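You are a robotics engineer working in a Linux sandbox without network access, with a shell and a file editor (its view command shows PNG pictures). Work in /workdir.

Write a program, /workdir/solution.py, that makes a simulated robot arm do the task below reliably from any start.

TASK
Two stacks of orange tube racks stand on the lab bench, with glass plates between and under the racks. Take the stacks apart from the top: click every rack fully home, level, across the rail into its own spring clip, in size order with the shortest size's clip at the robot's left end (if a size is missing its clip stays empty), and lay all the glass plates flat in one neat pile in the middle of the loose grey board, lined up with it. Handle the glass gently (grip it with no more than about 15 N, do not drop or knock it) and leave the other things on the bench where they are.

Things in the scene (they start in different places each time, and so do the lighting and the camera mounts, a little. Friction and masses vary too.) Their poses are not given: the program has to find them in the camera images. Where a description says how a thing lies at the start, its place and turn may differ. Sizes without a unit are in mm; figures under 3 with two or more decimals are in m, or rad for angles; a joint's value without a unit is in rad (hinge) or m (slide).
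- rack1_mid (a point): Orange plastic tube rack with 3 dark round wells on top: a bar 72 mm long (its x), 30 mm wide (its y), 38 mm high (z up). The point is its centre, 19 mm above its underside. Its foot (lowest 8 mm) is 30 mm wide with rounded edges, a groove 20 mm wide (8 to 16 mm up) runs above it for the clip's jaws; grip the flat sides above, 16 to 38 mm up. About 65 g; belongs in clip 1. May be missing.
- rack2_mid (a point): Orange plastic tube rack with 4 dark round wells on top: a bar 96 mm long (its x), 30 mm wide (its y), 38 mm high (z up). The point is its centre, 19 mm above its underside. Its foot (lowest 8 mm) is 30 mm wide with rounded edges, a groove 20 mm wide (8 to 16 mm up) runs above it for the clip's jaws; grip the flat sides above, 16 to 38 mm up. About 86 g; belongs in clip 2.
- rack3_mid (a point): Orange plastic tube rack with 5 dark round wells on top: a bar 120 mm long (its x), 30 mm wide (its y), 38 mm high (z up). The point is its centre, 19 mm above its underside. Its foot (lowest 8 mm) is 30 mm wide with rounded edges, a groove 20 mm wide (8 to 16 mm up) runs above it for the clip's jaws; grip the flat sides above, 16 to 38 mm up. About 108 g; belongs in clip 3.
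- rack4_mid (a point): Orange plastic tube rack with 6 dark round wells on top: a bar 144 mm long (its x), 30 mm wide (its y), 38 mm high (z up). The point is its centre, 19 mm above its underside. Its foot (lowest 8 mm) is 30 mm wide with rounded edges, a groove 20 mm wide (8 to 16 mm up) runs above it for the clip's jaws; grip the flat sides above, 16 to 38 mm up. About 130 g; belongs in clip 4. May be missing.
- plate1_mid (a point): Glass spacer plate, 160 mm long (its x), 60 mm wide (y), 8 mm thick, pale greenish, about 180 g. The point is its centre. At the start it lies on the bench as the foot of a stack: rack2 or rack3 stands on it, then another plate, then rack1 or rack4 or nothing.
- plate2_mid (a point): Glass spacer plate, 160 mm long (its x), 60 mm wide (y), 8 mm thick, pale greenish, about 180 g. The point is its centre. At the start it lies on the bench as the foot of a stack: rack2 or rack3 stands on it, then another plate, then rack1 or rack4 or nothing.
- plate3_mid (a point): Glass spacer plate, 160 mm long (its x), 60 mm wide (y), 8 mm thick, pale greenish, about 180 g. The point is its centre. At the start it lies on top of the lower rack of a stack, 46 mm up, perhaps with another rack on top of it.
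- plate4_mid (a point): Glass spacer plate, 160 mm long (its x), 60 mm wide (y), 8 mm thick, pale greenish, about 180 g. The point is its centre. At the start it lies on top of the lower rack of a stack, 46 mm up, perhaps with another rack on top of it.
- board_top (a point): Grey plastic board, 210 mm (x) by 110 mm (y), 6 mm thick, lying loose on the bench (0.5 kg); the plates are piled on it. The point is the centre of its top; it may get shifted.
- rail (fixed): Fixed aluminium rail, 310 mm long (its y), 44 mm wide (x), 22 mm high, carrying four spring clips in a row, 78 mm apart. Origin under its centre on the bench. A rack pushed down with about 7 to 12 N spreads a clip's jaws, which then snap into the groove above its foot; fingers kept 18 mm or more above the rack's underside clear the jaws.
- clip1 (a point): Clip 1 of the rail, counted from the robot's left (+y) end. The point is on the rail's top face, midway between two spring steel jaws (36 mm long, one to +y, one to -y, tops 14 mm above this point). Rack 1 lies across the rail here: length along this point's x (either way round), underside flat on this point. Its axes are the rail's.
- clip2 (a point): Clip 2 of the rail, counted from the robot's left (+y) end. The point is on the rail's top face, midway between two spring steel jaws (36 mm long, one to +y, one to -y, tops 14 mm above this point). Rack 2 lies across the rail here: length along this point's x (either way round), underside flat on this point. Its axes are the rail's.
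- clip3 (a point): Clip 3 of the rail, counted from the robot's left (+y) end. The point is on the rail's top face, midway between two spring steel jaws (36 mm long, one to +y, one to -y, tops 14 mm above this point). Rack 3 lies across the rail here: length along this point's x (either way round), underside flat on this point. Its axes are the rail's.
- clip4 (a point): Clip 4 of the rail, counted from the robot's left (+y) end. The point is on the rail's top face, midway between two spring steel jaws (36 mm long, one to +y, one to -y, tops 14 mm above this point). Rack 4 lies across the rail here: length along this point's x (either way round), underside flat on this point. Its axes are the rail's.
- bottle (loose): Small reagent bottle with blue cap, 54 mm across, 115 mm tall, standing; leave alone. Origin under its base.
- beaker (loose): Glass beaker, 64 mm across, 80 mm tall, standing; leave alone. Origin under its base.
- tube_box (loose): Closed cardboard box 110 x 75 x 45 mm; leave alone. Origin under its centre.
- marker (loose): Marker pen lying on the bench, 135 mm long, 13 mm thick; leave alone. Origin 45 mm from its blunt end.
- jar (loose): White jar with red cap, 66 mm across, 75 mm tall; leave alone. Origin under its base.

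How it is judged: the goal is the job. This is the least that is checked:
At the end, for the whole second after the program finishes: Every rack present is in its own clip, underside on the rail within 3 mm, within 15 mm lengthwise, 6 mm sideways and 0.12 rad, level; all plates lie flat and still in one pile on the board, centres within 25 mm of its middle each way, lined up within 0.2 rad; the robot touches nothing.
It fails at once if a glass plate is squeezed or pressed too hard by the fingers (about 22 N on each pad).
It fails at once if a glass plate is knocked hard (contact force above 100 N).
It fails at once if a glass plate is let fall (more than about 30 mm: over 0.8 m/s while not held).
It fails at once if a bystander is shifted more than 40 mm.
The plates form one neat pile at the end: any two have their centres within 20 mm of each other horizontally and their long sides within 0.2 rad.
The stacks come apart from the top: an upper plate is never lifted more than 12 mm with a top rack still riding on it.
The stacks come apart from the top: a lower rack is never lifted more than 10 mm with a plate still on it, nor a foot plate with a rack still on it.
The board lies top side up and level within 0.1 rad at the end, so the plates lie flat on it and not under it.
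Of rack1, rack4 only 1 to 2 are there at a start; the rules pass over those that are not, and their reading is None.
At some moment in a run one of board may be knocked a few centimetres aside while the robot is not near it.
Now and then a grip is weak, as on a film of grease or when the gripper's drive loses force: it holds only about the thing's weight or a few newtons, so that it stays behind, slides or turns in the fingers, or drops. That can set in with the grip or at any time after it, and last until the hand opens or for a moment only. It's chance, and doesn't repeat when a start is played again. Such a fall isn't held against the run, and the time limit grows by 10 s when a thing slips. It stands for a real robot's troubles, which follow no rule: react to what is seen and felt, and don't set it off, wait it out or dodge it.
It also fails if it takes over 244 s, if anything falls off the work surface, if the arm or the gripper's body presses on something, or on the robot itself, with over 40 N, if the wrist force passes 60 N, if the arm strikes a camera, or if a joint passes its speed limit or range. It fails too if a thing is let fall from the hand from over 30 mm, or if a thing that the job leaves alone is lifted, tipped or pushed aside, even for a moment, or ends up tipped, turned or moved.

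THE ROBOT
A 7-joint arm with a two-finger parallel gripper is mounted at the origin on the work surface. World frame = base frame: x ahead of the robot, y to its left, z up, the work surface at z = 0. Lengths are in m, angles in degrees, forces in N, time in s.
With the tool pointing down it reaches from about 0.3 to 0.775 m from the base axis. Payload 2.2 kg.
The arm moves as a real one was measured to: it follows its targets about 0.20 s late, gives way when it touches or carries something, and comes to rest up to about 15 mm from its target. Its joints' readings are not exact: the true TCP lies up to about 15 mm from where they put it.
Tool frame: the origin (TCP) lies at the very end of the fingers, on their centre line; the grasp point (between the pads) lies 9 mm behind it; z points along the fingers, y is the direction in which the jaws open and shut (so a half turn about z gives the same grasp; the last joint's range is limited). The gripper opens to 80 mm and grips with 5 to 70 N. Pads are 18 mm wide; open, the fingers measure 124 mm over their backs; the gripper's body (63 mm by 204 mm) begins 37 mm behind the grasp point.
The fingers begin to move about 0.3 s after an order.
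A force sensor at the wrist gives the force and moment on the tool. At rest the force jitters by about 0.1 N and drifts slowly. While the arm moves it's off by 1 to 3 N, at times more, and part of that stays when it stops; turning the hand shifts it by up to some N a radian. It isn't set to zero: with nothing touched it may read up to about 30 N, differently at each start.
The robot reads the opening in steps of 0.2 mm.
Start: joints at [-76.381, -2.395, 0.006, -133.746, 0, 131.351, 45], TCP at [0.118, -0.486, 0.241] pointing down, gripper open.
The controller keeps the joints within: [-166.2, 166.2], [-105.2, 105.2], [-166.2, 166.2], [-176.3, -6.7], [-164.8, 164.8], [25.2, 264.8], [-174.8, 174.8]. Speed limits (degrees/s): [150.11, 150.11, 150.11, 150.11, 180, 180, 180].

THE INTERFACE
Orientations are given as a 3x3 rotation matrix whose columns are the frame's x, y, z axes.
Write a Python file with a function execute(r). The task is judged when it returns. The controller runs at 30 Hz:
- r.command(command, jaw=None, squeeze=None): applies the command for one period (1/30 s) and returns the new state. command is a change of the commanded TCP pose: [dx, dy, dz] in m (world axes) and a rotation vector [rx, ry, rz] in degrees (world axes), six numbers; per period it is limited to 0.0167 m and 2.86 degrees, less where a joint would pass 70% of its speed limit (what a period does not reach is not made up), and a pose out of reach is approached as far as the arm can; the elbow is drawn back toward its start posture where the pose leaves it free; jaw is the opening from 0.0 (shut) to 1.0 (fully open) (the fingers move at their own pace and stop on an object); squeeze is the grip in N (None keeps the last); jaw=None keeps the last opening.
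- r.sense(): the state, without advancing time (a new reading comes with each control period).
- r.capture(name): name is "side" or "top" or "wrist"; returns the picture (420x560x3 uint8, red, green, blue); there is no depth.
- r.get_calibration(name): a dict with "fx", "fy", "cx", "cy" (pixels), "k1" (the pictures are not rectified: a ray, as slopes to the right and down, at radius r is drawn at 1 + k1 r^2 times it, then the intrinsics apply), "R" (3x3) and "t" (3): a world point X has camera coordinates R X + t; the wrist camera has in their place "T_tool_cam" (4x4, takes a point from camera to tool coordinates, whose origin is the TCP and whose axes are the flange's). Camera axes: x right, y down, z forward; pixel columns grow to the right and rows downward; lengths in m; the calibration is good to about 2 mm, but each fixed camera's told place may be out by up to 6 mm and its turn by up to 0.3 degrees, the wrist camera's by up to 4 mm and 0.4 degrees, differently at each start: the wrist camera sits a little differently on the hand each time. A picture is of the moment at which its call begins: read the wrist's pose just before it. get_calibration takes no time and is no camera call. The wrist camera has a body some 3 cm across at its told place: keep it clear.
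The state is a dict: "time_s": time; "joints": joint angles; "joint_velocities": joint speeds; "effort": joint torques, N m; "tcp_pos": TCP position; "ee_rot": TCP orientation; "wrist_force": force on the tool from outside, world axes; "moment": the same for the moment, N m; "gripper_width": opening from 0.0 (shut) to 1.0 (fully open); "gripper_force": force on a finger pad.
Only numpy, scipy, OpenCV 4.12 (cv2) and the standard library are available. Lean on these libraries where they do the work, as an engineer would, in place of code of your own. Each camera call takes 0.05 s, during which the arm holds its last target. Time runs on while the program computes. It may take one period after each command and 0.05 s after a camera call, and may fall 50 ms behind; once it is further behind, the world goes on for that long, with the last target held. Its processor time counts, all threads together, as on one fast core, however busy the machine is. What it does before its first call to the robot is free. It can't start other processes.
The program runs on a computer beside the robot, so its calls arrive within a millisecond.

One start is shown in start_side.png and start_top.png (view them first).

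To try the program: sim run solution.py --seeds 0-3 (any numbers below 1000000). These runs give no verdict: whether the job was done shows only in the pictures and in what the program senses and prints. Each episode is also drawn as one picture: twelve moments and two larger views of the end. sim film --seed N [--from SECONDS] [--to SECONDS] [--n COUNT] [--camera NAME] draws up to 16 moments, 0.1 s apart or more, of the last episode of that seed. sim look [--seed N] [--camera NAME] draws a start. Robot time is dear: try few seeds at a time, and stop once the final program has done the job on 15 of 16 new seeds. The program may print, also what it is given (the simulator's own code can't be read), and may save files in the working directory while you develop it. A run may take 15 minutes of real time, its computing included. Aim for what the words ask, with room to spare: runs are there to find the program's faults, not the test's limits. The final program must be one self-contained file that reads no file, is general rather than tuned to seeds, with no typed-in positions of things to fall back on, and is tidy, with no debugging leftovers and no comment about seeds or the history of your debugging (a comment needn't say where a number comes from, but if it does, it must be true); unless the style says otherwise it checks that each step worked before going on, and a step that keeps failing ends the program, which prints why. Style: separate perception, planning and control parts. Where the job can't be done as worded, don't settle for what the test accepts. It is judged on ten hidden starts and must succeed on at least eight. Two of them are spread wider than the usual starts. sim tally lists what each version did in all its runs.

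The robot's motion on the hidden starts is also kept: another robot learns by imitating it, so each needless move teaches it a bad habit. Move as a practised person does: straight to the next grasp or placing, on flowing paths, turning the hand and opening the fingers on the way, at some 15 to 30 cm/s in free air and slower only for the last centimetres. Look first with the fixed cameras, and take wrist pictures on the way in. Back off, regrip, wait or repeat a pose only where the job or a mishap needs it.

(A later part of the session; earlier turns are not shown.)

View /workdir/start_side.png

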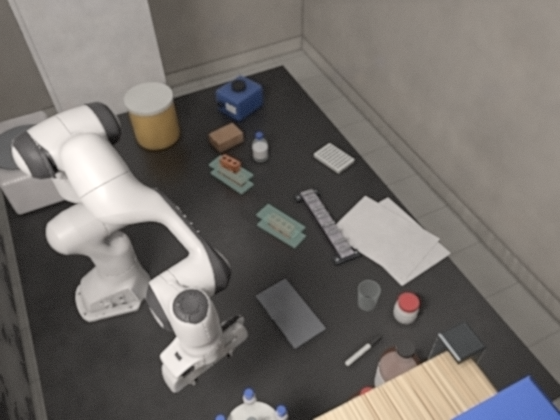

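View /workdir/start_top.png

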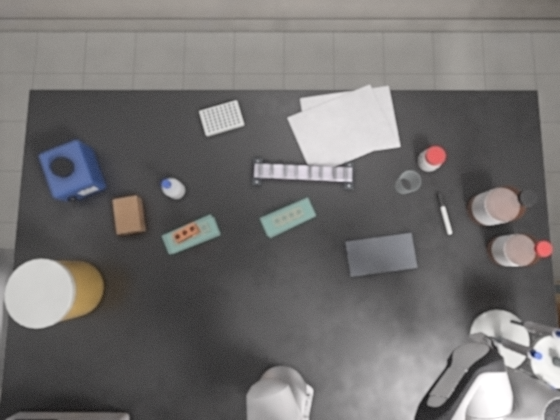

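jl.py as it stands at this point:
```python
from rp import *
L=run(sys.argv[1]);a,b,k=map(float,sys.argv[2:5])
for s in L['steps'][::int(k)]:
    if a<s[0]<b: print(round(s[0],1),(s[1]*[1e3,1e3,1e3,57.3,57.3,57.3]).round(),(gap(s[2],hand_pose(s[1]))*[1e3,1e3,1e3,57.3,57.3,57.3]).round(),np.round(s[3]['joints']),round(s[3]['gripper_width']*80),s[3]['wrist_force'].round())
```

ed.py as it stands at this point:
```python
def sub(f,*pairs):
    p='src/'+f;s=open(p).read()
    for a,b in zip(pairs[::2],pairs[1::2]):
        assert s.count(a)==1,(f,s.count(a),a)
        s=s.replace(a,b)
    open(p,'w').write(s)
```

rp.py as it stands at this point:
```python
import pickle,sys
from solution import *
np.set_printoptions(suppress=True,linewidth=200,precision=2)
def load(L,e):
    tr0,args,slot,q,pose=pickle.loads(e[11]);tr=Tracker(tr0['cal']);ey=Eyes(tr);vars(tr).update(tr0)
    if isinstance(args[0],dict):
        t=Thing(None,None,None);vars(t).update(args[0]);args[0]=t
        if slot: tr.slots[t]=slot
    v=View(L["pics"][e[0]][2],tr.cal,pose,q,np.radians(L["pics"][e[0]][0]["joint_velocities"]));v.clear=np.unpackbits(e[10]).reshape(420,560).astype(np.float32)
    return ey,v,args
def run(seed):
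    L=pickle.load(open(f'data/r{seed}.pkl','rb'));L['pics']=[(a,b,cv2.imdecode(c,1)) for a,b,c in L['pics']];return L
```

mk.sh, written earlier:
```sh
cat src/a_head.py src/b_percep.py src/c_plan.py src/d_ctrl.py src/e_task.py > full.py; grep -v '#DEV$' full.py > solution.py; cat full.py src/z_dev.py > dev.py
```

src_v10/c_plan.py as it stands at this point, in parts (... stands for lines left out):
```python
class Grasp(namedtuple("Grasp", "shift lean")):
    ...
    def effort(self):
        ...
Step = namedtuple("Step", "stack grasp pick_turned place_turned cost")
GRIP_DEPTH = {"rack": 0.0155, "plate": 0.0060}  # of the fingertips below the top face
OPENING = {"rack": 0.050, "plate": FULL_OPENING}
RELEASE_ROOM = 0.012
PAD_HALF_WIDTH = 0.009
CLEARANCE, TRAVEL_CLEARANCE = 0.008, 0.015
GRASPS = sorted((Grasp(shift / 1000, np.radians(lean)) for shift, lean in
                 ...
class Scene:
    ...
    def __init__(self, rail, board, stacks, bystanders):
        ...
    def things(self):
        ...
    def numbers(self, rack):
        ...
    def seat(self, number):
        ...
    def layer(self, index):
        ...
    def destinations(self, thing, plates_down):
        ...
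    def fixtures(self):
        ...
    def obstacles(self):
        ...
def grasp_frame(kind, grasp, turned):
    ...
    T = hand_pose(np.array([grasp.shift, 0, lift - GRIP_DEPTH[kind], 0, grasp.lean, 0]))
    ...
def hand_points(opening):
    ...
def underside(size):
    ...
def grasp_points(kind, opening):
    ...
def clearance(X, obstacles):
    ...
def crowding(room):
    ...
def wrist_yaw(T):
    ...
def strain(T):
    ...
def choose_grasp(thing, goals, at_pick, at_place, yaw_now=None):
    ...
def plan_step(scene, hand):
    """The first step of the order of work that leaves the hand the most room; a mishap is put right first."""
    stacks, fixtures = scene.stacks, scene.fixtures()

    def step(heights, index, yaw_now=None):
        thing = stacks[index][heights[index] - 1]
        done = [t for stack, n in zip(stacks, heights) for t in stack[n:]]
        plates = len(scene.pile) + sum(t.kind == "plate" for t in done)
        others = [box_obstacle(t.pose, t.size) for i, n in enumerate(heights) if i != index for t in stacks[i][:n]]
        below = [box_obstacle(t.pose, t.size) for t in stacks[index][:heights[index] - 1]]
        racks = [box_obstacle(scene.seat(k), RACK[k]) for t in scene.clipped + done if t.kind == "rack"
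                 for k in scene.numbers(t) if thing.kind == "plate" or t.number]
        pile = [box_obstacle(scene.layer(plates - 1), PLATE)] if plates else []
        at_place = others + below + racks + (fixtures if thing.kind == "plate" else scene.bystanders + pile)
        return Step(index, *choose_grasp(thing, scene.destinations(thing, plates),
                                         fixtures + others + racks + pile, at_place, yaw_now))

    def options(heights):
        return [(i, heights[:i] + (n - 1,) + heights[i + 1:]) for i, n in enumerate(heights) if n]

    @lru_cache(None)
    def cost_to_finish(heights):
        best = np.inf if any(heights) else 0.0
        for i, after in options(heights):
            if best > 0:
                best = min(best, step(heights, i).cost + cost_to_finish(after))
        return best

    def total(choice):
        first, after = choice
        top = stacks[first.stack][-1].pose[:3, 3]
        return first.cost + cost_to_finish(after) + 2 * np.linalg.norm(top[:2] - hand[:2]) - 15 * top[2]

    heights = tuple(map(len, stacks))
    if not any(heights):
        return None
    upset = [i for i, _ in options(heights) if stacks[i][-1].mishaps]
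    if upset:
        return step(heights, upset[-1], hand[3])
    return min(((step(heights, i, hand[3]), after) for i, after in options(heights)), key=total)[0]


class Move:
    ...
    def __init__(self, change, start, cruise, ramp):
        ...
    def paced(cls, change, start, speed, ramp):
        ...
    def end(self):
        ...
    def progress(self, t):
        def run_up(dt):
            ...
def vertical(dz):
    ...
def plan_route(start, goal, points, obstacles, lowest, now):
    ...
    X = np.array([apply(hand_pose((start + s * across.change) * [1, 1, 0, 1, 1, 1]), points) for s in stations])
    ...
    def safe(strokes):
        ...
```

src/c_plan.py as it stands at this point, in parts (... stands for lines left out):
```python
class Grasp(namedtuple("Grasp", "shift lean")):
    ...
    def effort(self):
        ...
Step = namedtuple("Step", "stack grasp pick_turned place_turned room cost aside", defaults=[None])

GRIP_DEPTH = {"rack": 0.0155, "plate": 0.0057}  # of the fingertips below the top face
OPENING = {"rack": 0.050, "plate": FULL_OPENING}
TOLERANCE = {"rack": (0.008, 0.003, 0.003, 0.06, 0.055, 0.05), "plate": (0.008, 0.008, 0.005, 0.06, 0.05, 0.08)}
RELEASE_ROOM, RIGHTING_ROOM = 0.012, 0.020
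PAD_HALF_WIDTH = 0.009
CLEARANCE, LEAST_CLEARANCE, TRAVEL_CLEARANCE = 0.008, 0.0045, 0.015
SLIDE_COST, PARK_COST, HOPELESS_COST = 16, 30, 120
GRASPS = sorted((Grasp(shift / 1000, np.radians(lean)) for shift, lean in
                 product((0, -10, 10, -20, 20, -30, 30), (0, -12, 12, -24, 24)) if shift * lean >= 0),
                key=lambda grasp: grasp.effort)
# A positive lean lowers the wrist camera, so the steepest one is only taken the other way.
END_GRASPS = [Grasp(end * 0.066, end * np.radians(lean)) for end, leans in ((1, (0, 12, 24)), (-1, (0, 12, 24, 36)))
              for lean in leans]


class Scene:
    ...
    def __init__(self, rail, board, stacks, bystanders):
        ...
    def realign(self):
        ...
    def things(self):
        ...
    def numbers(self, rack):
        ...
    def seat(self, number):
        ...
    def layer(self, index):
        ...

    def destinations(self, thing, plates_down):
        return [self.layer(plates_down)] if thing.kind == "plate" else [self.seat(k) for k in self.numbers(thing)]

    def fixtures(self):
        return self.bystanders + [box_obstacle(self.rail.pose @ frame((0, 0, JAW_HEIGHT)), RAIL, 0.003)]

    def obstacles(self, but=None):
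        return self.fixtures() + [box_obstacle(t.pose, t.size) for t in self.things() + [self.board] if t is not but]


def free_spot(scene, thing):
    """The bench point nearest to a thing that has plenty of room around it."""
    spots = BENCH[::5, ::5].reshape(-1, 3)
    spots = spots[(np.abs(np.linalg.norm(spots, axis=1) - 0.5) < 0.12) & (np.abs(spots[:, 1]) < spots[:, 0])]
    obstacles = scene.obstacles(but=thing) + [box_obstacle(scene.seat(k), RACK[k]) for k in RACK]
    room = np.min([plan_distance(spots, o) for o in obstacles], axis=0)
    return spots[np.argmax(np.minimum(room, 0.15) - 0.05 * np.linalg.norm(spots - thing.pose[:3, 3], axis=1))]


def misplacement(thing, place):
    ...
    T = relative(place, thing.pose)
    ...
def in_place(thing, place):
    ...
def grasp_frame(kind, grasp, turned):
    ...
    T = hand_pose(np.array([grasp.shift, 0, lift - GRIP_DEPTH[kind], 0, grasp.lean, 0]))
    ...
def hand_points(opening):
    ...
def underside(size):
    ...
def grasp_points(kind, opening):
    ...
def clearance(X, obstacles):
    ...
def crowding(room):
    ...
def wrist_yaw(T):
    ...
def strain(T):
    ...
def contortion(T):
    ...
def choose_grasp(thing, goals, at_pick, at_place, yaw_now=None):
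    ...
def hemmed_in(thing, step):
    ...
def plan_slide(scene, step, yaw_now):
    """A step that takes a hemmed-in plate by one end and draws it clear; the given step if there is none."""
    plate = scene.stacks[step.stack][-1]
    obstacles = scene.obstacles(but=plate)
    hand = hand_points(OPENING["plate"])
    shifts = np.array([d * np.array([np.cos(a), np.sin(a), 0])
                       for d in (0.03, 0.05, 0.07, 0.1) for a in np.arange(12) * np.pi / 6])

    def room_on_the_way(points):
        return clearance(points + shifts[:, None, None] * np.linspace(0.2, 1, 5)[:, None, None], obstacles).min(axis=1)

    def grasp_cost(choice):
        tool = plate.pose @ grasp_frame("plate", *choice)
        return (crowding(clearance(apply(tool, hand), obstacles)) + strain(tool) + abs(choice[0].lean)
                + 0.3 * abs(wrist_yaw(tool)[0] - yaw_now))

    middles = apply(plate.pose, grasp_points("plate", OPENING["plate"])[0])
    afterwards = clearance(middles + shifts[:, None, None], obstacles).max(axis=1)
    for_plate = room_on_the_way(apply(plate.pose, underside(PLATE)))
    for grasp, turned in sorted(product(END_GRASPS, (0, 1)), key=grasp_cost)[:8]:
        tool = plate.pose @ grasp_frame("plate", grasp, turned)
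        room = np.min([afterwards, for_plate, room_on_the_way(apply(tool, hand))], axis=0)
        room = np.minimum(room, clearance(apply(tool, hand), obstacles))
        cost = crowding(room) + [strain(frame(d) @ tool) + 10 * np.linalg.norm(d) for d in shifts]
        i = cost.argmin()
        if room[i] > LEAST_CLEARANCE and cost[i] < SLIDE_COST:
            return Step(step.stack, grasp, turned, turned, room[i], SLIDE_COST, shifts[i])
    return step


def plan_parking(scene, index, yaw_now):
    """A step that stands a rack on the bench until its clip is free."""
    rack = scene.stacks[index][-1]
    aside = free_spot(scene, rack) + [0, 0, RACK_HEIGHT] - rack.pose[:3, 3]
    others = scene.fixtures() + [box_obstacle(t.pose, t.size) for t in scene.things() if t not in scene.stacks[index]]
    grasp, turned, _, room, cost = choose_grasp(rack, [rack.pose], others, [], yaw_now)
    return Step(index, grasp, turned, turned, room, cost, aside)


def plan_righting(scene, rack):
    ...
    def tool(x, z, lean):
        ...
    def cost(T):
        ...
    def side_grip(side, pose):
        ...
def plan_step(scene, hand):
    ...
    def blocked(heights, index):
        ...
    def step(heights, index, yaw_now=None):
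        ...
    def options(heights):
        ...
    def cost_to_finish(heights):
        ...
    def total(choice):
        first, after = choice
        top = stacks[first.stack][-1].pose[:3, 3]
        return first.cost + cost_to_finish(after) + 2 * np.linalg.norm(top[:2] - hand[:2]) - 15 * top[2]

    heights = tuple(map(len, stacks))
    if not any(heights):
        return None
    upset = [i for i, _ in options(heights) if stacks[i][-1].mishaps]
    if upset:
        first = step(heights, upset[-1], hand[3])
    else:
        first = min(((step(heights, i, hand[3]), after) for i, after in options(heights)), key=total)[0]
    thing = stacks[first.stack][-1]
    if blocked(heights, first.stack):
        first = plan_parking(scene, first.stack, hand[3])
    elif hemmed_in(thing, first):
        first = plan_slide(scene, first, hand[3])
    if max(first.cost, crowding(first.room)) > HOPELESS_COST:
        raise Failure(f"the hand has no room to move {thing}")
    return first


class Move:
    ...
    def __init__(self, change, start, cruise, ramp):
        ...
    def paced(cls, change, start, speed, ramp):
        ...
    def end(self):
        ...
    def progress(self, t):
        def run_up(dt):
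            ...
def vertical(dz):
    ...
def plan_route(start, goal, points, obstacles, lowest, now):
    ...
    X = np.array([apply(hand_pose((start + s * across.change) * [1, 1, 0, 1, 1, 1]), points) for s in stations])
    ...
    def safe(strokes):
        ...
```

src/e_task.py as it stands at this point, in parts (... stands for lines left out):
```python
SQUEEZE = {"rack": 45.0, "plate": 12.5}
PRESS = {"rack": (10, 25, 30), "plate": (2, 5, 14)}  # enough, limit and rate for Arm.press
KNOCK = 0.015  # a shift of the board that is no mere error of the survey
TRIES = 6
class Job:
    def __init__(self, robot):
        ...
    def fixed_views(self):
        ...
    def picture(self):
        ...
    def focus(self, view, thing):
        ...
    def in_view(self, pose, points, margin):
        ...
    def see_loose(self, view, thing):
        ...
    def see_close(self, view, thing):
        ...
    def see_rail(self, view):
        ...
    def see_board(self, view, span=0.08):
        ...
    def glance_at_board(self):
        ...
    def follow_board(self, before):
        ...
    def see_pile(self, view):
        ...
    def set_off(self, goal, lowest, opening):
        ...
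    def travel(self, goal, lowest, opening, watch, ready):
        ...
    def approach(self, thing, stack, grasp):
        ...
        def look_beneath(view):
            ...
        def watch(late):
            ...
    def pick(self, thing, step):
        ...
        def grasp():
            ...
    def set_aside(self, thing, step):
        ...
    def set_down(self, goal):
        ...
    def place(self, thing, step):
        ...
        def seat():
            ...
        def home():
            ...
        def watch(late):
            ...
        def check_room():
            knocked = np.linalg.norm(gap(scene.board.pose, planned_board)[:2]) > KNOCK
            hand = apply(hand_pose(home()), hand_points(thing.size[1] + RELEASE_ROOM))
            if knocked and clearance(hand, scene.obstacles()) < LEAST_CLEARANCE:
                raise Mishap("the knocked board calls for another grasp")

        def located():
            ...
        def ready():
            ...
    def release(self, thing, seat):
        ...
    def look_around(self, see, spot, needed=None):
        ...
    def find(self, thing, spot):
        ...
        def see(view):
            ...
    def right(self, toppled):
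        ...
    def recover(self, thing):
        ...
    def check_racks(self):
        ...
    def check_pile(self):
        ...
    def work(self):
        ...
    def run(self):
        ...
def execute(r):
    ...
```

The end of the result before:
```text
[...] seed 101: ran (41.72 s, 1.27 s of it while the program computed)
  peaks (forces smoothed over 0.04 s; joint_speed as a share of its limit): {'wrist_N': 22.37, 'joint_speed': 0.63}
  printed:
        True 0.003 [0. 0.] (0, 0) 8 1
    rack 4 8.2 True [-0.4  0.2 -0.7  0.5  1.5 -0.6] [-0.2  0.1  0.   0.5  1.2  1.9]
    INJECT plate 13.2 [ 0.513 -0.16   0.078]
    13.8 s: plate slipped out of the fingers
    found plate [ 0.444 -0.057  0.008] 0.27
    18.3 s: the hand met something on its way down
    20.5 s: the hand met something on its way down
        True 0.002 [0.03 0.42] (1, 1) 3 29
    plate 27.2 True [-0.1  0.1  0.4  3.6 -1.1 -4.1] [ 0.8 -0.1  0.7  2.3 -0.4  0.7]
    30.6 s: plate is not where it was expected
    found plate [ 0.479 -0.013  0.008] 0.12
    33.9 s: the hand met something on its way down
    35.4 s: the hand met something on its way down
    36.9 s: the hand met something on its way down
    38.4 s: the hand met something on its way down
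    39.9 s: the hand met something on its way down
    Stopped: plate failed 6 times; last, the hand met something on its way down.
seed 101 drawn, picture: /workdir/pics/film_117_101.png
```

```bash
cd /workdir && python3 an.py 101 i 13.5 42; python3 jl.py 101 13 42 10;  sim tally | tail -3
```

View /workdir/pics/i.png

```text
32 pictures
13.0 [ 518. -194.   78.  100.    0.   -0.] [ 0. -1.  1. -0.  0.  0.] [ -27.   24.    6. -126.   -7.  151.  -71.] 59 [ 16. -26.  -8.]
13.4 [ 505. -105.   78.   99.   -0.   -0.] [-0. -1.  0. -0.  0.  0.] [ -19.   19.    6. -134.   -7.  154.  -62.] 59 [ 16. -27.  -7.]
13.7 [491. -16.  78.  98.  -0.  -0.] [ 0. -1.  2.  0. -0. -0.] [ -11.   16.    8. -139.   -7.  156.  -51.] 61 [ 15. -27.  -7.]
14.0 [478.  71.  78.  97.  -0.  -0.] [-0. -2.  1.  0.  0.  0.] [  -1.   15.    8. -140.   -7.  157.  -40.] 36 [ 15. -27. -10.]
14.4 [475.  87.  78.  97.  -0.  -0.] [-0. -0.  1.  0.  0.  0.] [   1.   15.    8. -140.   -7.  157.  -38.] 44 [ 16. -27.  -7.]
14.7 [475.  87.  78.  97.  -0.  -0.] [-1. -0.  1. -0.  0.  0.] [   1.   15.    8. -140.   -7.  157.  -37.] 77 [ 15. -27.  -7.]
15.0 [477.  71. 117.  97.  -0.  -0.] [ 2.  1. -2. -0. -0. -0.] [   1.   10.    7. -140.   -4.  152.  -41.] 80 [ 16. -26.  -8.]
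15.4 [483.  33. 168.  97.  -0.  -0.] [-1.  1.  1. -0. -0. -0.] [  -1.    3.    5. -140.   -2.  144.  -47.] 80 [ 16. -27.  -6.]
15.7 [485.  19. 170.  97.  -0.  -0.] [-1.  1.  0. -0. -0.  0.] [  -1.    3.    3. -140.   -2.  144.  -49.] 80 [ 16. -27.  -7.]
16.0 [485.  19. 170.  97.   0.   0.] [-1. -0.  0. -0. -0. -0.] [  -1.    3.    3. -140.   -2.  144.  -49.] 80 [ 15. -27.  -7.]
16.5 [483.  17. 169.  97.   1.  -1.] [ 0. -0. -1.  0.  0. -0.] [  -1.    2.    3. -140.   -2.  145.  -49.] 80 [ 17. -26.  -6.]
16.9 [467.   2. 142.  98.   5.  -6.] [ 1. -1.  1. -1. -0.  0.] [  -1.    2.    1. -148.  -14.  158.  -41.] 80 [ 16. -27.  -8.]
17.3 [446. -21.  91.  98.  11. -14.] [3. 3. 9. 1. 1. 0.] [   2.    8.  -11. -152.  -54.  175.  -11.] 80 [ 16. -27.  -6.]
17.6 [443. -25.  56.  98.  12. -16.] [ 1.  4. 13.  0.  0. -0.] [  11.   15.  -23. -147.  -85.  181.   20.] 80 [ 16. -27.  -7.]
18.0 [443. -25.  35.  98.  12. -16.] [ 1.  4.  4.  0.  0. -0.] [   6.   21.  -18. -140. -105.  181.   41.] 80 [ 15. -27.  -7.]
18.3 [443. -25.  12.  98.  12. -16.] [-1. -1.  2. -0.  0.  0.] [  -7.   25.   -5. -137. -116.  176.   49.] 80 [ 15. -27.  -0.]
18.6 [442. -25.  17.  98.  12. -16.] [2. 2. 5. 0. 0. 0.] [ -11.   24.   -1. -139. -112.  175.   44.] 80 [ 17. -28.  -8.]
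19.0 [442. -21.  74.  98.  11. -16.] [ 1.  3. -0. -0.  0. -1.] [ -11.   13.   -1. -147.  -85.  176.   18.] 80 [ 17. -28.  -7.]
19.4 [438.   3.  87. 100.   4. -16.] [ 1. -1. -1. -0.  0.  0.] [ -18.   10.    8. -153.  -55.  181.  -12.] 80 [ 16. -27.  -6.]
19.7 [437.  13.  62. 101.   0. -15.] [ 1.  1.  1.  0. -0. -0.] [ -15.   15.    5. -153.  -49.  186.  -17.] 80 [ 15. -27.  -7.]
20.1 [437.  13.  41. 101.   0. -15.] [-1.  2. -1. -0.  0.  0.] [  -3.   19.   -5. -153.  -43.  190.  -22.] 80 [ 16. -27.  -7.]
20.4 [437.  13.  19. 101.   0. -15.] [-0.  1.  0. -0.  0.  0.] [   2.   24.   -9. -152.  -35.  194.  -27.] 80 [ 15. -26.  -6.]
20.7 [437.  13.  14. 101.   0. -15.] [-0.  0.  0. -0. -0.  0.] [   3.   25.   -9. -153.  -31.  196.  -30.] 80 [ 16. -27.  -7.]
21.1 [437.  12.  56. 101.   1. -15.] [ 2. -4. -1.  0.  0. -0.] [  -6.   16.   -0. -155.  -32.  188.  -31.] 80 [ 16. -29.  -8.]
21.4 [439.   0.  89.  99.   9. -16.] [-5. 13. -0.  2.  1.  1.] [  18.    9.  -24. -155.  -50.  182.  -11.] 80 [ 17. -26.  -8.]
21.8 [441. -13.  88.  96.  18. -16.] [-4.  6. -0. -0. -0. -0.] [  36.   11.  -41. -150.  -79.  174.   20.] 80 [ 16. -26.  -6.]
22.2 [442. -22.  67.  94.  23. -16.] [-0.  0.  4. -0. -1. -0.] [  36.   16.  -40. -146.  -91.  170.   34.] 80 [ 16. -27.  -6.]
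22.5 [442. -22.  47.  94.  23. -16.] [-0. -2.  0.  0.  0. -0.] [  30.   21.  -35. -144.  -95.  171.   39.] 80 [ 16. -27.  -6.]
22.8 [442. -22.  25.  94.  23. -16.] [-0. -1.  0. -0.  0. -0.] [  24.   24.  -28. -141. -102.  170.   47.] 80 [ 16. -27.  -6.]
23.2 [442. -22.  12.  94.  23. -16.] [-1. -0.  3.  0.  0.  0.] [  18.   25.  -22. -140. -106.  169.   50.] 80 [ 12. -27.   3.]
23.5 [442. -22.  12.  94.  23. -16.] [-7. -2.  0.  0.  0. -0.] [  15.   24.  -19. -141. -106.  167.   50.] 64 [  2. -29.   8.]
23.9 [442. -22.  13.  94.  23. -16.] [-8. -2. -1.  0.  0. -0.] [  11.   24.  -15. -141. -106.  165.   49.] 59 [ 12. -28.  -6.]
24.2 [442. -22.  53.  94.  23. -16.] [ 7.  2. -5.  0. -0. -0.] [  10.   18.  -14. -143.  -97.  165.   38.] 59 [ 15. -27.  -8.]
24.6 [443.   6.  84.  95.  23. -14.] [ 3.  1. -1.  0. -0. -0.] [  10.   10.   -9. -147.  -80.  160.   23.] 59 [ 16. -30.  -8.]
24.9 [446.  91.  84.  95.  24.  -9.] [ 2. -1.  1. -0. -0. -0.] [  16.   12.   -1. -143.  -58.  150.   15.] 59 [ 17. -27.  -9.]
25.3 [450. 194.  84.  96.  24.  -3.] [ 2. -4. -0.  0. -0. -0.] [  22.   18.    5. -132.  -41.  138.   10.] 59 [ 15. -29.  -8.]
25.7 [452. 249.  66.  96.  24.  -0.] [-2. -0. -0. -0.  0.  0.] [  27.   26.    7. -123.  -35.  133.   10.] 59 [ 15. -27.  -9.]
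26.1 [452. 249.  29.  96.  24.   0.] [-1.  1. -1.  0.  0.  0.] [  30.   31.    3. -122.  -36.  137.   11.] 59 [ 16. -27.  -8.]
26.5 [453. 248.  24.  96.  24.  -0.] [ 0. -0.  1. -0. -0.  0.] [  32.   31.    1. -122.  -36.  137.   11.] 59 [ 17. -27.  -7.]
26.8 [453. 248.  16.  96.  24.  -0.] [ 0.  0.  0.  0. -0. -0.] [  33.   32.   -0. -121.  -35.  139.   11.] 59 [ 16. -27.  -7.]
27.2 [453. 249.  15.  96.  24.  -0.] [-0. -0.  0. -0. -0. -0.] [  35.   32.   -2. -121.  -34.  139.   10.] 60 [ 16. -27.  -7.]
27.6 [453. 249.  22.  96.  24.  -0.] [ 2.  1. -1.  0. -0.  0.] [  36.   32.   -3. -122.  -32.  139.    9.] 72 [ 16. -26.  -8.]
27.9 [453. 247.  80.  96.  24.  -0.] [ 1.  1.  1. -0.  0.  0.] [  37.   24.   -3. -124.  -29.  133.    5.] 79 [ 16. -26.  -6.]
28.3 [467. 200. 128.  95.  19.  -0.] [-1. -1.  1.  0.  0.  0.] [  33.   14.   -6. -129.  -25.  135.   -4.] 80 [ 16. -28.  -6.]
28.6 [491. 113. 129.  93.  12.  -0.] [-1. -1. -0.  0.  0.  0.] [  24.   12.   -9. -134.  -18.  144.  -19.] 80 [ 17. -28.  -8.]
29.0 [521.   7. 123.  91.   2.  -0.] [-3.  3.  2.  0. -0. -0.] [  11.   13.  -10. -134.   -2.  148.  -43.] 80 [ 15. -27.  -6.]
29.5 [527. -17.  89.  90.   0.  -0.] [-0.  0. -1. -0. -0.  0.] [   6.   19.   -8. -132.    2.  152.  -49.] 80 [ 16. -27.  -8.]
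29.9 [527. -17.  86.  90.   0.  -0.] [-0.  0. -1. -0. -0.  0.] [   5.   20.   -7. -132.    2.  152.  -49.] 80 [ 16. -27.  -7.]
30.3 [527. -17.  86.  90.   0.  -0.] [ 0.  0. -1.  0. -0.  0.] [   5.   20.   -6. -132.    2.  152.  -49.] 80 [ 16. -27.  -7.]
30.7 [527. -17.  86.  90.   0.  -0.] [ 0.  1. -1.  0. -0.  0.] [   4.   20.   -6. -131.    2.  152.  -49.] 80 [ 16. -27.  -7.]
31.0 [527. -17. 112.  90.   0.  -0.] [ 1.  2. -1.  0.  0.  0.] [   4.   16.   -6. -131.    1.  149.  -48.] 80 [ 16. -27.  -8.]
31.4 [527. -17. 166.  90.   0.  -0.] [ 0.  0.  1.  0.  0. -0.] [   4.    9.   -6. -131.   -0.  141.  -47.] 80 [ 16. -27.  -6.]
31.7 [527. -17. 170.  90.   0.  -0.] [ 0. -0.  1.  0. -0. -0.] [   3.    9.   -6. -131.   -1.  141.  -47.] 80 [ 16. -27.  -7.]
32.0 [527. -17. 170.  90.   0.   0.] [ 0. -0.  1.  0.  0.  0.] [   3.    9.   -5. -131.   -1.  141.  -47.] 80 [ 16. -27.  -7.]
32.6 [526. -17. 167.  90.   0.  -0.] [-1. -0.  1. -0.  0. -0.] [   2.    9.   -5. -131.   -1.  141.  -47.] 80 [ 16. -27.  -7.]
33.0 [508. -20. 137.  96.   2.  -2.] [ 0. -1. -0. -1.  0. -0.] [   2.   10.   -4. -137.   -4.  150.  -50.] 80 [ 17. -27.  -8.]
33.4 [483. -23.  85. 104.   4.  -5.] [ 1.  0.  0. -0.  0.  0.] [   1.   14.   -4. -144.   -9.  164.  -54.] 80 [ 15. -26.  -7.]
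33.7 [483. -24.  50. 103.   3.  -5.] [-0. -2. -1.  0.  0. -0.] [  -1.   19.   -2. -143.   -8.  170.  -55.] 80 [ 16. -27.  -8.]
34.2 [482. -24.  44. 103.   3.  -5.] [ 2.  0. -2.  0. -0.  0.] [  -1.   21.   -2. -143.   -8.  171.  -55.] 80 [ 16. -27.  -8.]
34.5 [483. -23.  75. 103.   2.  -6.] [ 1. -1.  0.  0.  0. -0.] [  -3.   15.   -1. -144.   -4.  166.  -58.] 80 [ 16. -27.  -6.]
34.8 [483. -23.  77. 103.   2.  -6.] [-2. -0.  1.  0.  0. -0.] [  -3.   14.   -0. -144.   -4.  166.  -58.] 80 [ 16. -27.  -7.]
35.2 [483. -23.  50. 103.   2.  -6.] [-1.  0. -0.  0. -0.  0.] [  -3.   19.   -1. -143.   -4.  170.  -58.] 80 [ 16. -27.  -7.]
35.5 [484. -23.  42. 103.   2.  -6.] [ 1.  0.  0.  0. -1.  0.] [  -2.   21.   -1. -143.   -4.  172.  -58.] 80 [ 17. -28.  -5.]
35.9 [483. -21.  62. 103.   2.  -6.] [ 1. -1. -1. -0.  0.  0.] [  -2.   18.   -1. -144.   -4.  168.  -58.] 80 [ 16. -27.  -8.]
36.2 [481. -16.  84. 103.   2.  -6.] [-1. -0.  1. -0.  0.  0.] [  -1.   13.   -1. -145.   -4.  165.  -57.] 80 [ 16. -27.  -6.]
36.5 [480. -14.  57. 103.   2.  -6.] [-2.  0.  1.  0. -0.  0.] [  -1.   18.   -1. -145.   -4.  170.  -57.] 80 [ 15. -27.  -7.]
36.9 [481. -13.  41. 103.   2.  -6.] [ 0.  0.  0.  0. -0.  0.] [  -1.   21.   -1. -144.   -4.  172.  -57.] 80 [ 14. -27.   1.]
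37.3 [481. -14.  48. 103.   2.  -6.] [ 0.  0. -1. -0.  0. -0.] [  -1.   20.   -1. -144.   -4.  171.  -57.] 80 [ 16. -27.  -8.]
37.6 [482. -19.  82. 103.   2.  -6.] [ 0. -0.  0. -0.  0. -0.] [  -2.   14.   -1. -145.   -4.  166.  -58.] 80 [ 16. -26.  -6.]
37.9 [482. -23.  70. 103.   2.  -6.] [-1. -0.  1. -0.  0. -0.] [  -2.   16.   -1. -145.   -3.  168.  -59.] 80 [ 16. -27.  -6.]
38.3 [483. -24.  46. 103.   2.  -6.] [-1.  0. -1.  0.  0. -0.] [  -2.   20.   -1. -144.   -3.  171.  -59.] 80 [ 17. -27.  -7.]
38.6 [482. -23.  42. 103.   2.  -6.] [ 1.  0. -1.  0. -0. -0.] [  -2.   21.   -1. -143.   -3.  172.  -59.] 80 [ 16. -28.  -8.]
39.0 [482. -23.  73. 103.   2.  -6.] [ 0.  1. -0.  0.  0.  0.] [  -2.   15.   -1. -144.   -3.  168.  -59.] 80 [ 16. -29.  -7.]
39.3 [482. -23.  79. 103.   2.  -6.] [-2.  1.  1.  0.  0.  0.] [  -2.   14.   -1. -145.   -3.  167.  -59.] 80 [ 16. -27.  -7.]
39.6 [483. -23.  51. 103.   2.  -6.] [-1.  1. -0.  0. -0.  0.] [  -2.   19.   -1. -144.   -3.  171.  -59.] 80 [ 16. -27.  -8.]
version 19, dev3.py: 1 runs, on seeds 100; peak wrist force 29 N, highest fall 32 mm, largest shift of a thing to be left alone 0 mm
version 20, dev3.py: 1 runs, on seeds 101; peak wrist force 22 N, highest fall 10 mm, largest shift of a thing to be left alone 0 mm
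The program as it stands hasn't run.
```

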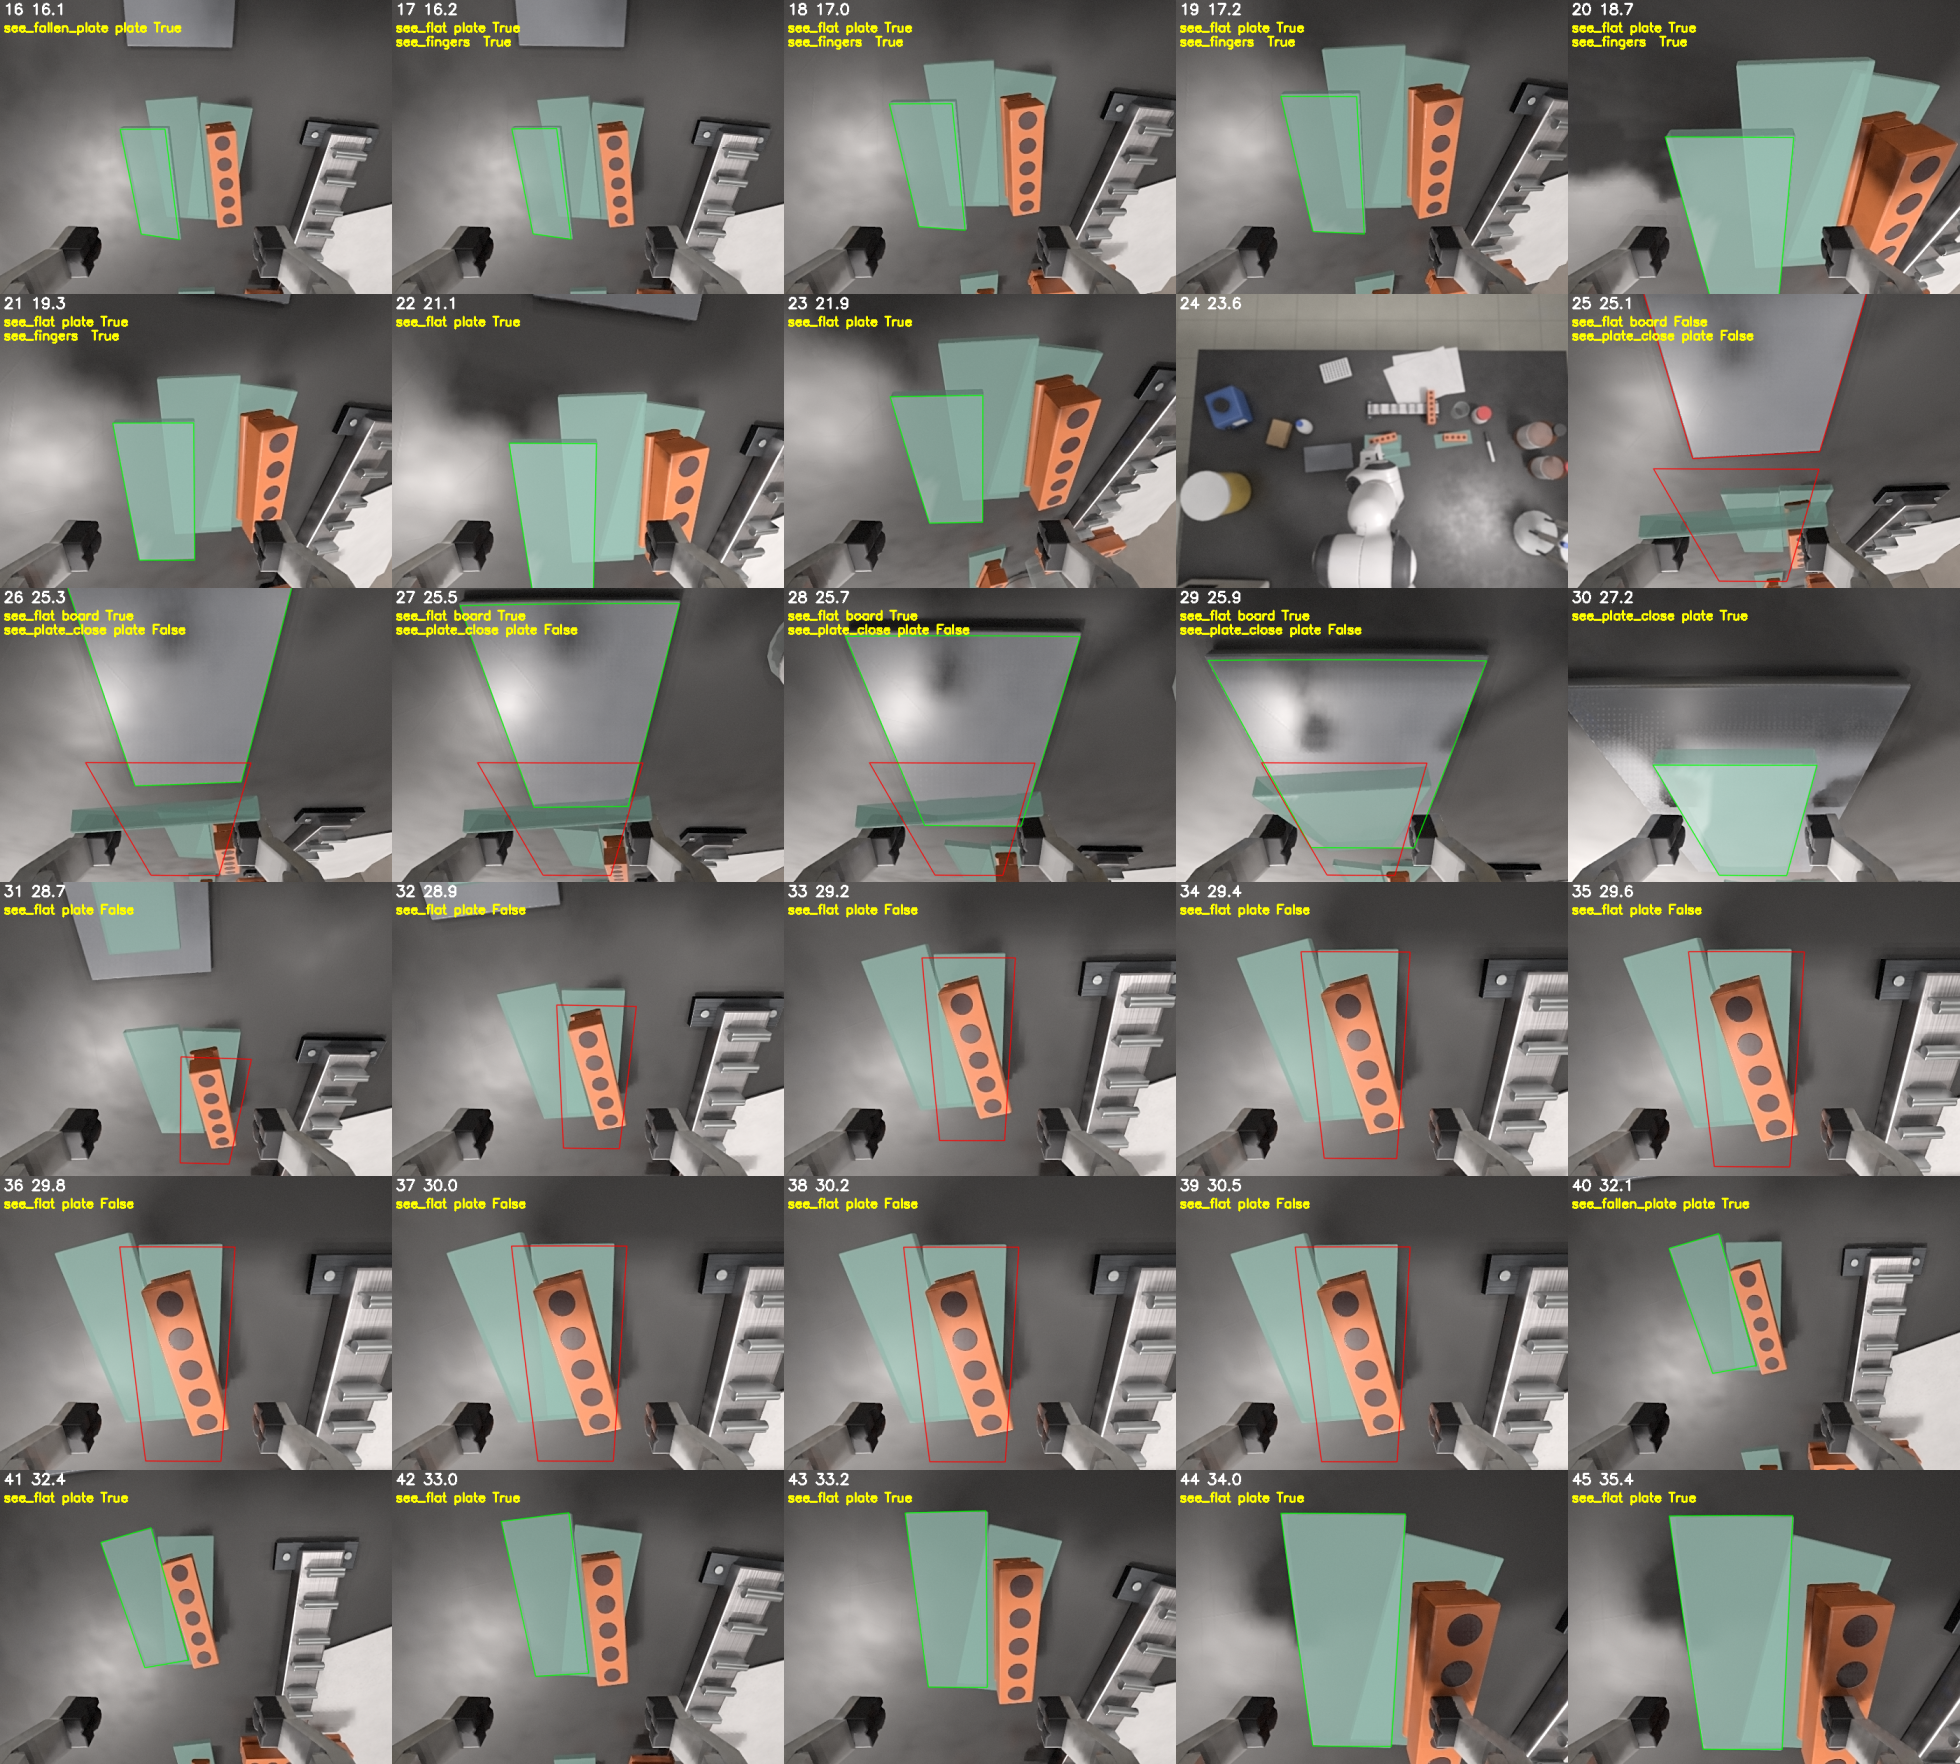

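```bash
cd /workdir && python3 - <<'E'
from ed import sub
sub('c_plan.py',"if stacks[i][-1].mishaps]","if 0 < stacks[i][-1].mishaps < PATIENCE]",
"""        top = stacks[first.stack][-1].pose[:3, 3]
        return first.cost + cost_to_finish(after) + 2 * np.linalg.norm(top[:2] - hand[:2]) - 15 * top[2]
""","""        thing = stacks[first.stack][-1]
        way = 2 * np.linalg.norm(thing.pose[:2, 3] - hand[:2]) - 15 * thing.pose[2, 3]
        return first.cost + cost_to_finish(after) + way + PARK_COST * thing.mishaps
""",
'''    """The first step of the order of work that leaves the hand the most room; a mishap is put right first."""
''','''    """The first step of the order of work that leaves the hand the most room.

    A mishap is put right first; if that keeps failing, whatever else may be in the way gets its turn.
    """
''',"SLIDE_COST, PARK_COST, HOPELESS_COST = 16, 30, 120\n","SLIDE_COST, PARK_COST, HOPELESS_COST = 16, 30, 120\nPATIENCE, TRIES = 4, 7\n",
"""    def obstacles(self, but=None):
        return self.fixtures() + [box_obstacle(t.pose, t.size) for t in self.things() + [self.board] if t is not but]
""","""    def obstacles(self, but=()):
        return self.fixtures() + [box_obstacle(t.pose, t.size) for t in self.things() + [self.board] if t not in but]
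""","obstacles(but=thing)","obstacles(but=[thing])","obstacles(but=plate)","obstacles(but=[plate])",
"""    others = scene.fixtures() + [box_obstacle(t.pose, t.size) for t in scene.things() if t not in scene.stacks[index]]
""","","choose_grasp(rack, [rack.pose], others, [], yaw_now)","choose_grasp(rack, [rack.pose], scene.obstacles(scene.stacks[index]), [], yaw_now)")
sub('e_task.py',"TRIES = 6\n","","clearance(hand, scene.obstacles()) <","clearance(hand, scene.obstacles(but=[scene.board, *scene.pile])) <")
E
sh mk.sh; python3 - <<'E'
from rp import *
L=run(33)
for s in L['steps']:
    if 3.5<s[0]<7.2: print(round(s[0],2),round(s[2][2,3]*1e3,1),round(s[3]['gripper_width']*80,1),round(s[3]['gripper_force'],1),end=' | ')
E
```

View /workdir/pics/film_116_100.png

```text
3.51 76.1 50.0 0.0 | 3.54 76.1 50.0 0.0 | 3.58 76.0 50.0 0.0 | 3.61 76.0 49.0 0.0 | 3.64 75.9 46.7 0.0 | 3.67 75.9 43.8 0.0 | 3.71 75.9 40.7 0.0 | 3.74 75.9 37.6 0.0 | 3.77 75.9 34.4 0.0 | 3.81 75.9 31.1 0.0 | 3.84 76.0 29.6 45.0 | 3.88 76.0 29.6 45.0 | 3.91 76.0 29.6 45.0 | 3.94 76.0 29.6 45.0 | 3.98 76.0 29.6 45.0 | 4.01 76.0 29.6 19.0 | 4.04 76.0 29.8 6.9 | 4.08 76.1 29.8 5.0 | 4.11 76.2 29.8 4.6 | 4.14 76.5 29.8 4.5 | 4.17 76.7 29.8 4.5 | 4.21 76.8 29.8 4.5 | 4.24 76.7 29.8 4.5 | 4.28 76.7 29.8 4.5 | 4.31 76.7 29.8 4.5 | 4.34 76.7 30.9 0.0 | 4.42 76.5 37.4 0.0 | 4.46 76.5 40.5 0.0 | 4.49 76.5 43.8 0.0 | 4.53 76.5 46.7 0.0 | 4.56 76.4 48.3 0.0 | 4.59 76.4 49.2 0.0 | 4.62 76.4 49.6 0.0 | 4.66 76.4 49.8 0.0 | 4.69 76.4 50.0 0.0 | 4.72 76.3 50.0 0.0 | 4.76 76.3 48.8 0.0 | 4.79 76.3 46.7 0.0 | 4.83 76.2 43.8 0.0 | 4.86 76.2 40.7 0.0 | 4.89 76.2 37.6 0.0 | 4.92 76.1 34.4 0.0 | 4.96 76.1 31.1 0.0 | 4.99 76.1 29.6 45.0 | 5.03 76.1 29.6 45.0 | 5.06 76.1 29.6 45.0 | 5.09 76.1 29.6 45.0 | 5.12 76.1 29.6 45.0 | 5.16 76.1 29.6 45.0 | 5.19 76.1 29.6 45.0 | 5.22 76.2 29.6 45.0 | 5.26 76.4 29.6 45.0 | 5.29 76.9 29.8 14.2 | 5.33 77.8 29.8 7.5 | 5.36 79.0 29.8 6.4 | 5.39 80.6 29.8 6.2 | 5.42 82.2 29.8 6.1 | 5.46 83.8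 29.8 6.1 | 5.49 84.9 29.8 6.1 | 5.53 85.5 29.8 6.1 | 5.56 85.3 29.8 6.1 | 5.59 84.9 29.8 6.1 | 5.62 84.1 30.9 0.0 | 5.71 81.1 37.4 0.0 | 5.74 79.9 40.5 0.0 | 5.78 78.8 43.8 0.0 | 5.81 77.9 46.7 0.0 | 5.84 77.2 48.3 0.0 | 5.88 76.9 49.2 0.0 | 5.91 76.8 49.6 0.0 | 5.94 76.8 49.8 0.0 | 5.97 76.8 50.0 0.0 | 6.01 76.8 50.0 0.0 | 6.04 76.8 50.0 0.0 | 6.08 76.8 48.8 0.0 | 6.11 76.8 46.7 0.0 | 6.14 76.8 43.8 0.0 | 6.17 76.8 40.7 0.0 | 6.21 76.8 37.6 0.0 | 6.24 76.8 34.4 0.0 | 6.28 76.8 31.1 0.0 | 6.31 76.8 29.6 45.0 | 6.34 76.8 29.6 45.0 | 6.38 76.8 29.6 45.0 | 6.41 76.8 29.6 45.0 | 6.44 76.8 29.6 45.0 | 6.47 76.8 29.6 45.0 | 6.51 76.8 29.6 45.0 | 6.54 76.8 29.6 45.0 | 6.58 76.9 29.6 45.0 | 6.61 77.2 29.6 45.0 | 6.64 77.9 29.6 45.0 | 6.67 78.9 29.6 45.0 | 6.71 80.3 29.6 45.0 | 6.74 82.1 29.6 45.0 | 6.78 84.4 29.6 45.0 | 6.81 87.1 29.6 45.0 | 6.84 90.2 29.6 45.0 | 6.88 93.5 29.6 45.0 | 6.91 97.0 29.6 45.0 | 6.94 100.4 29.6 45.0 | 6.97 103.6 29.6 45.0 | 7.01 106.6 29.6 45.0 | 7.04 109.1 29.6 45.0 | 7.08 111.2 29.6 45.0 | 7.11 112.9 29.6 45.0 | 7.14 114.1 29.6 45.0 | 7.17 115.0 29.6 45.0 |
```

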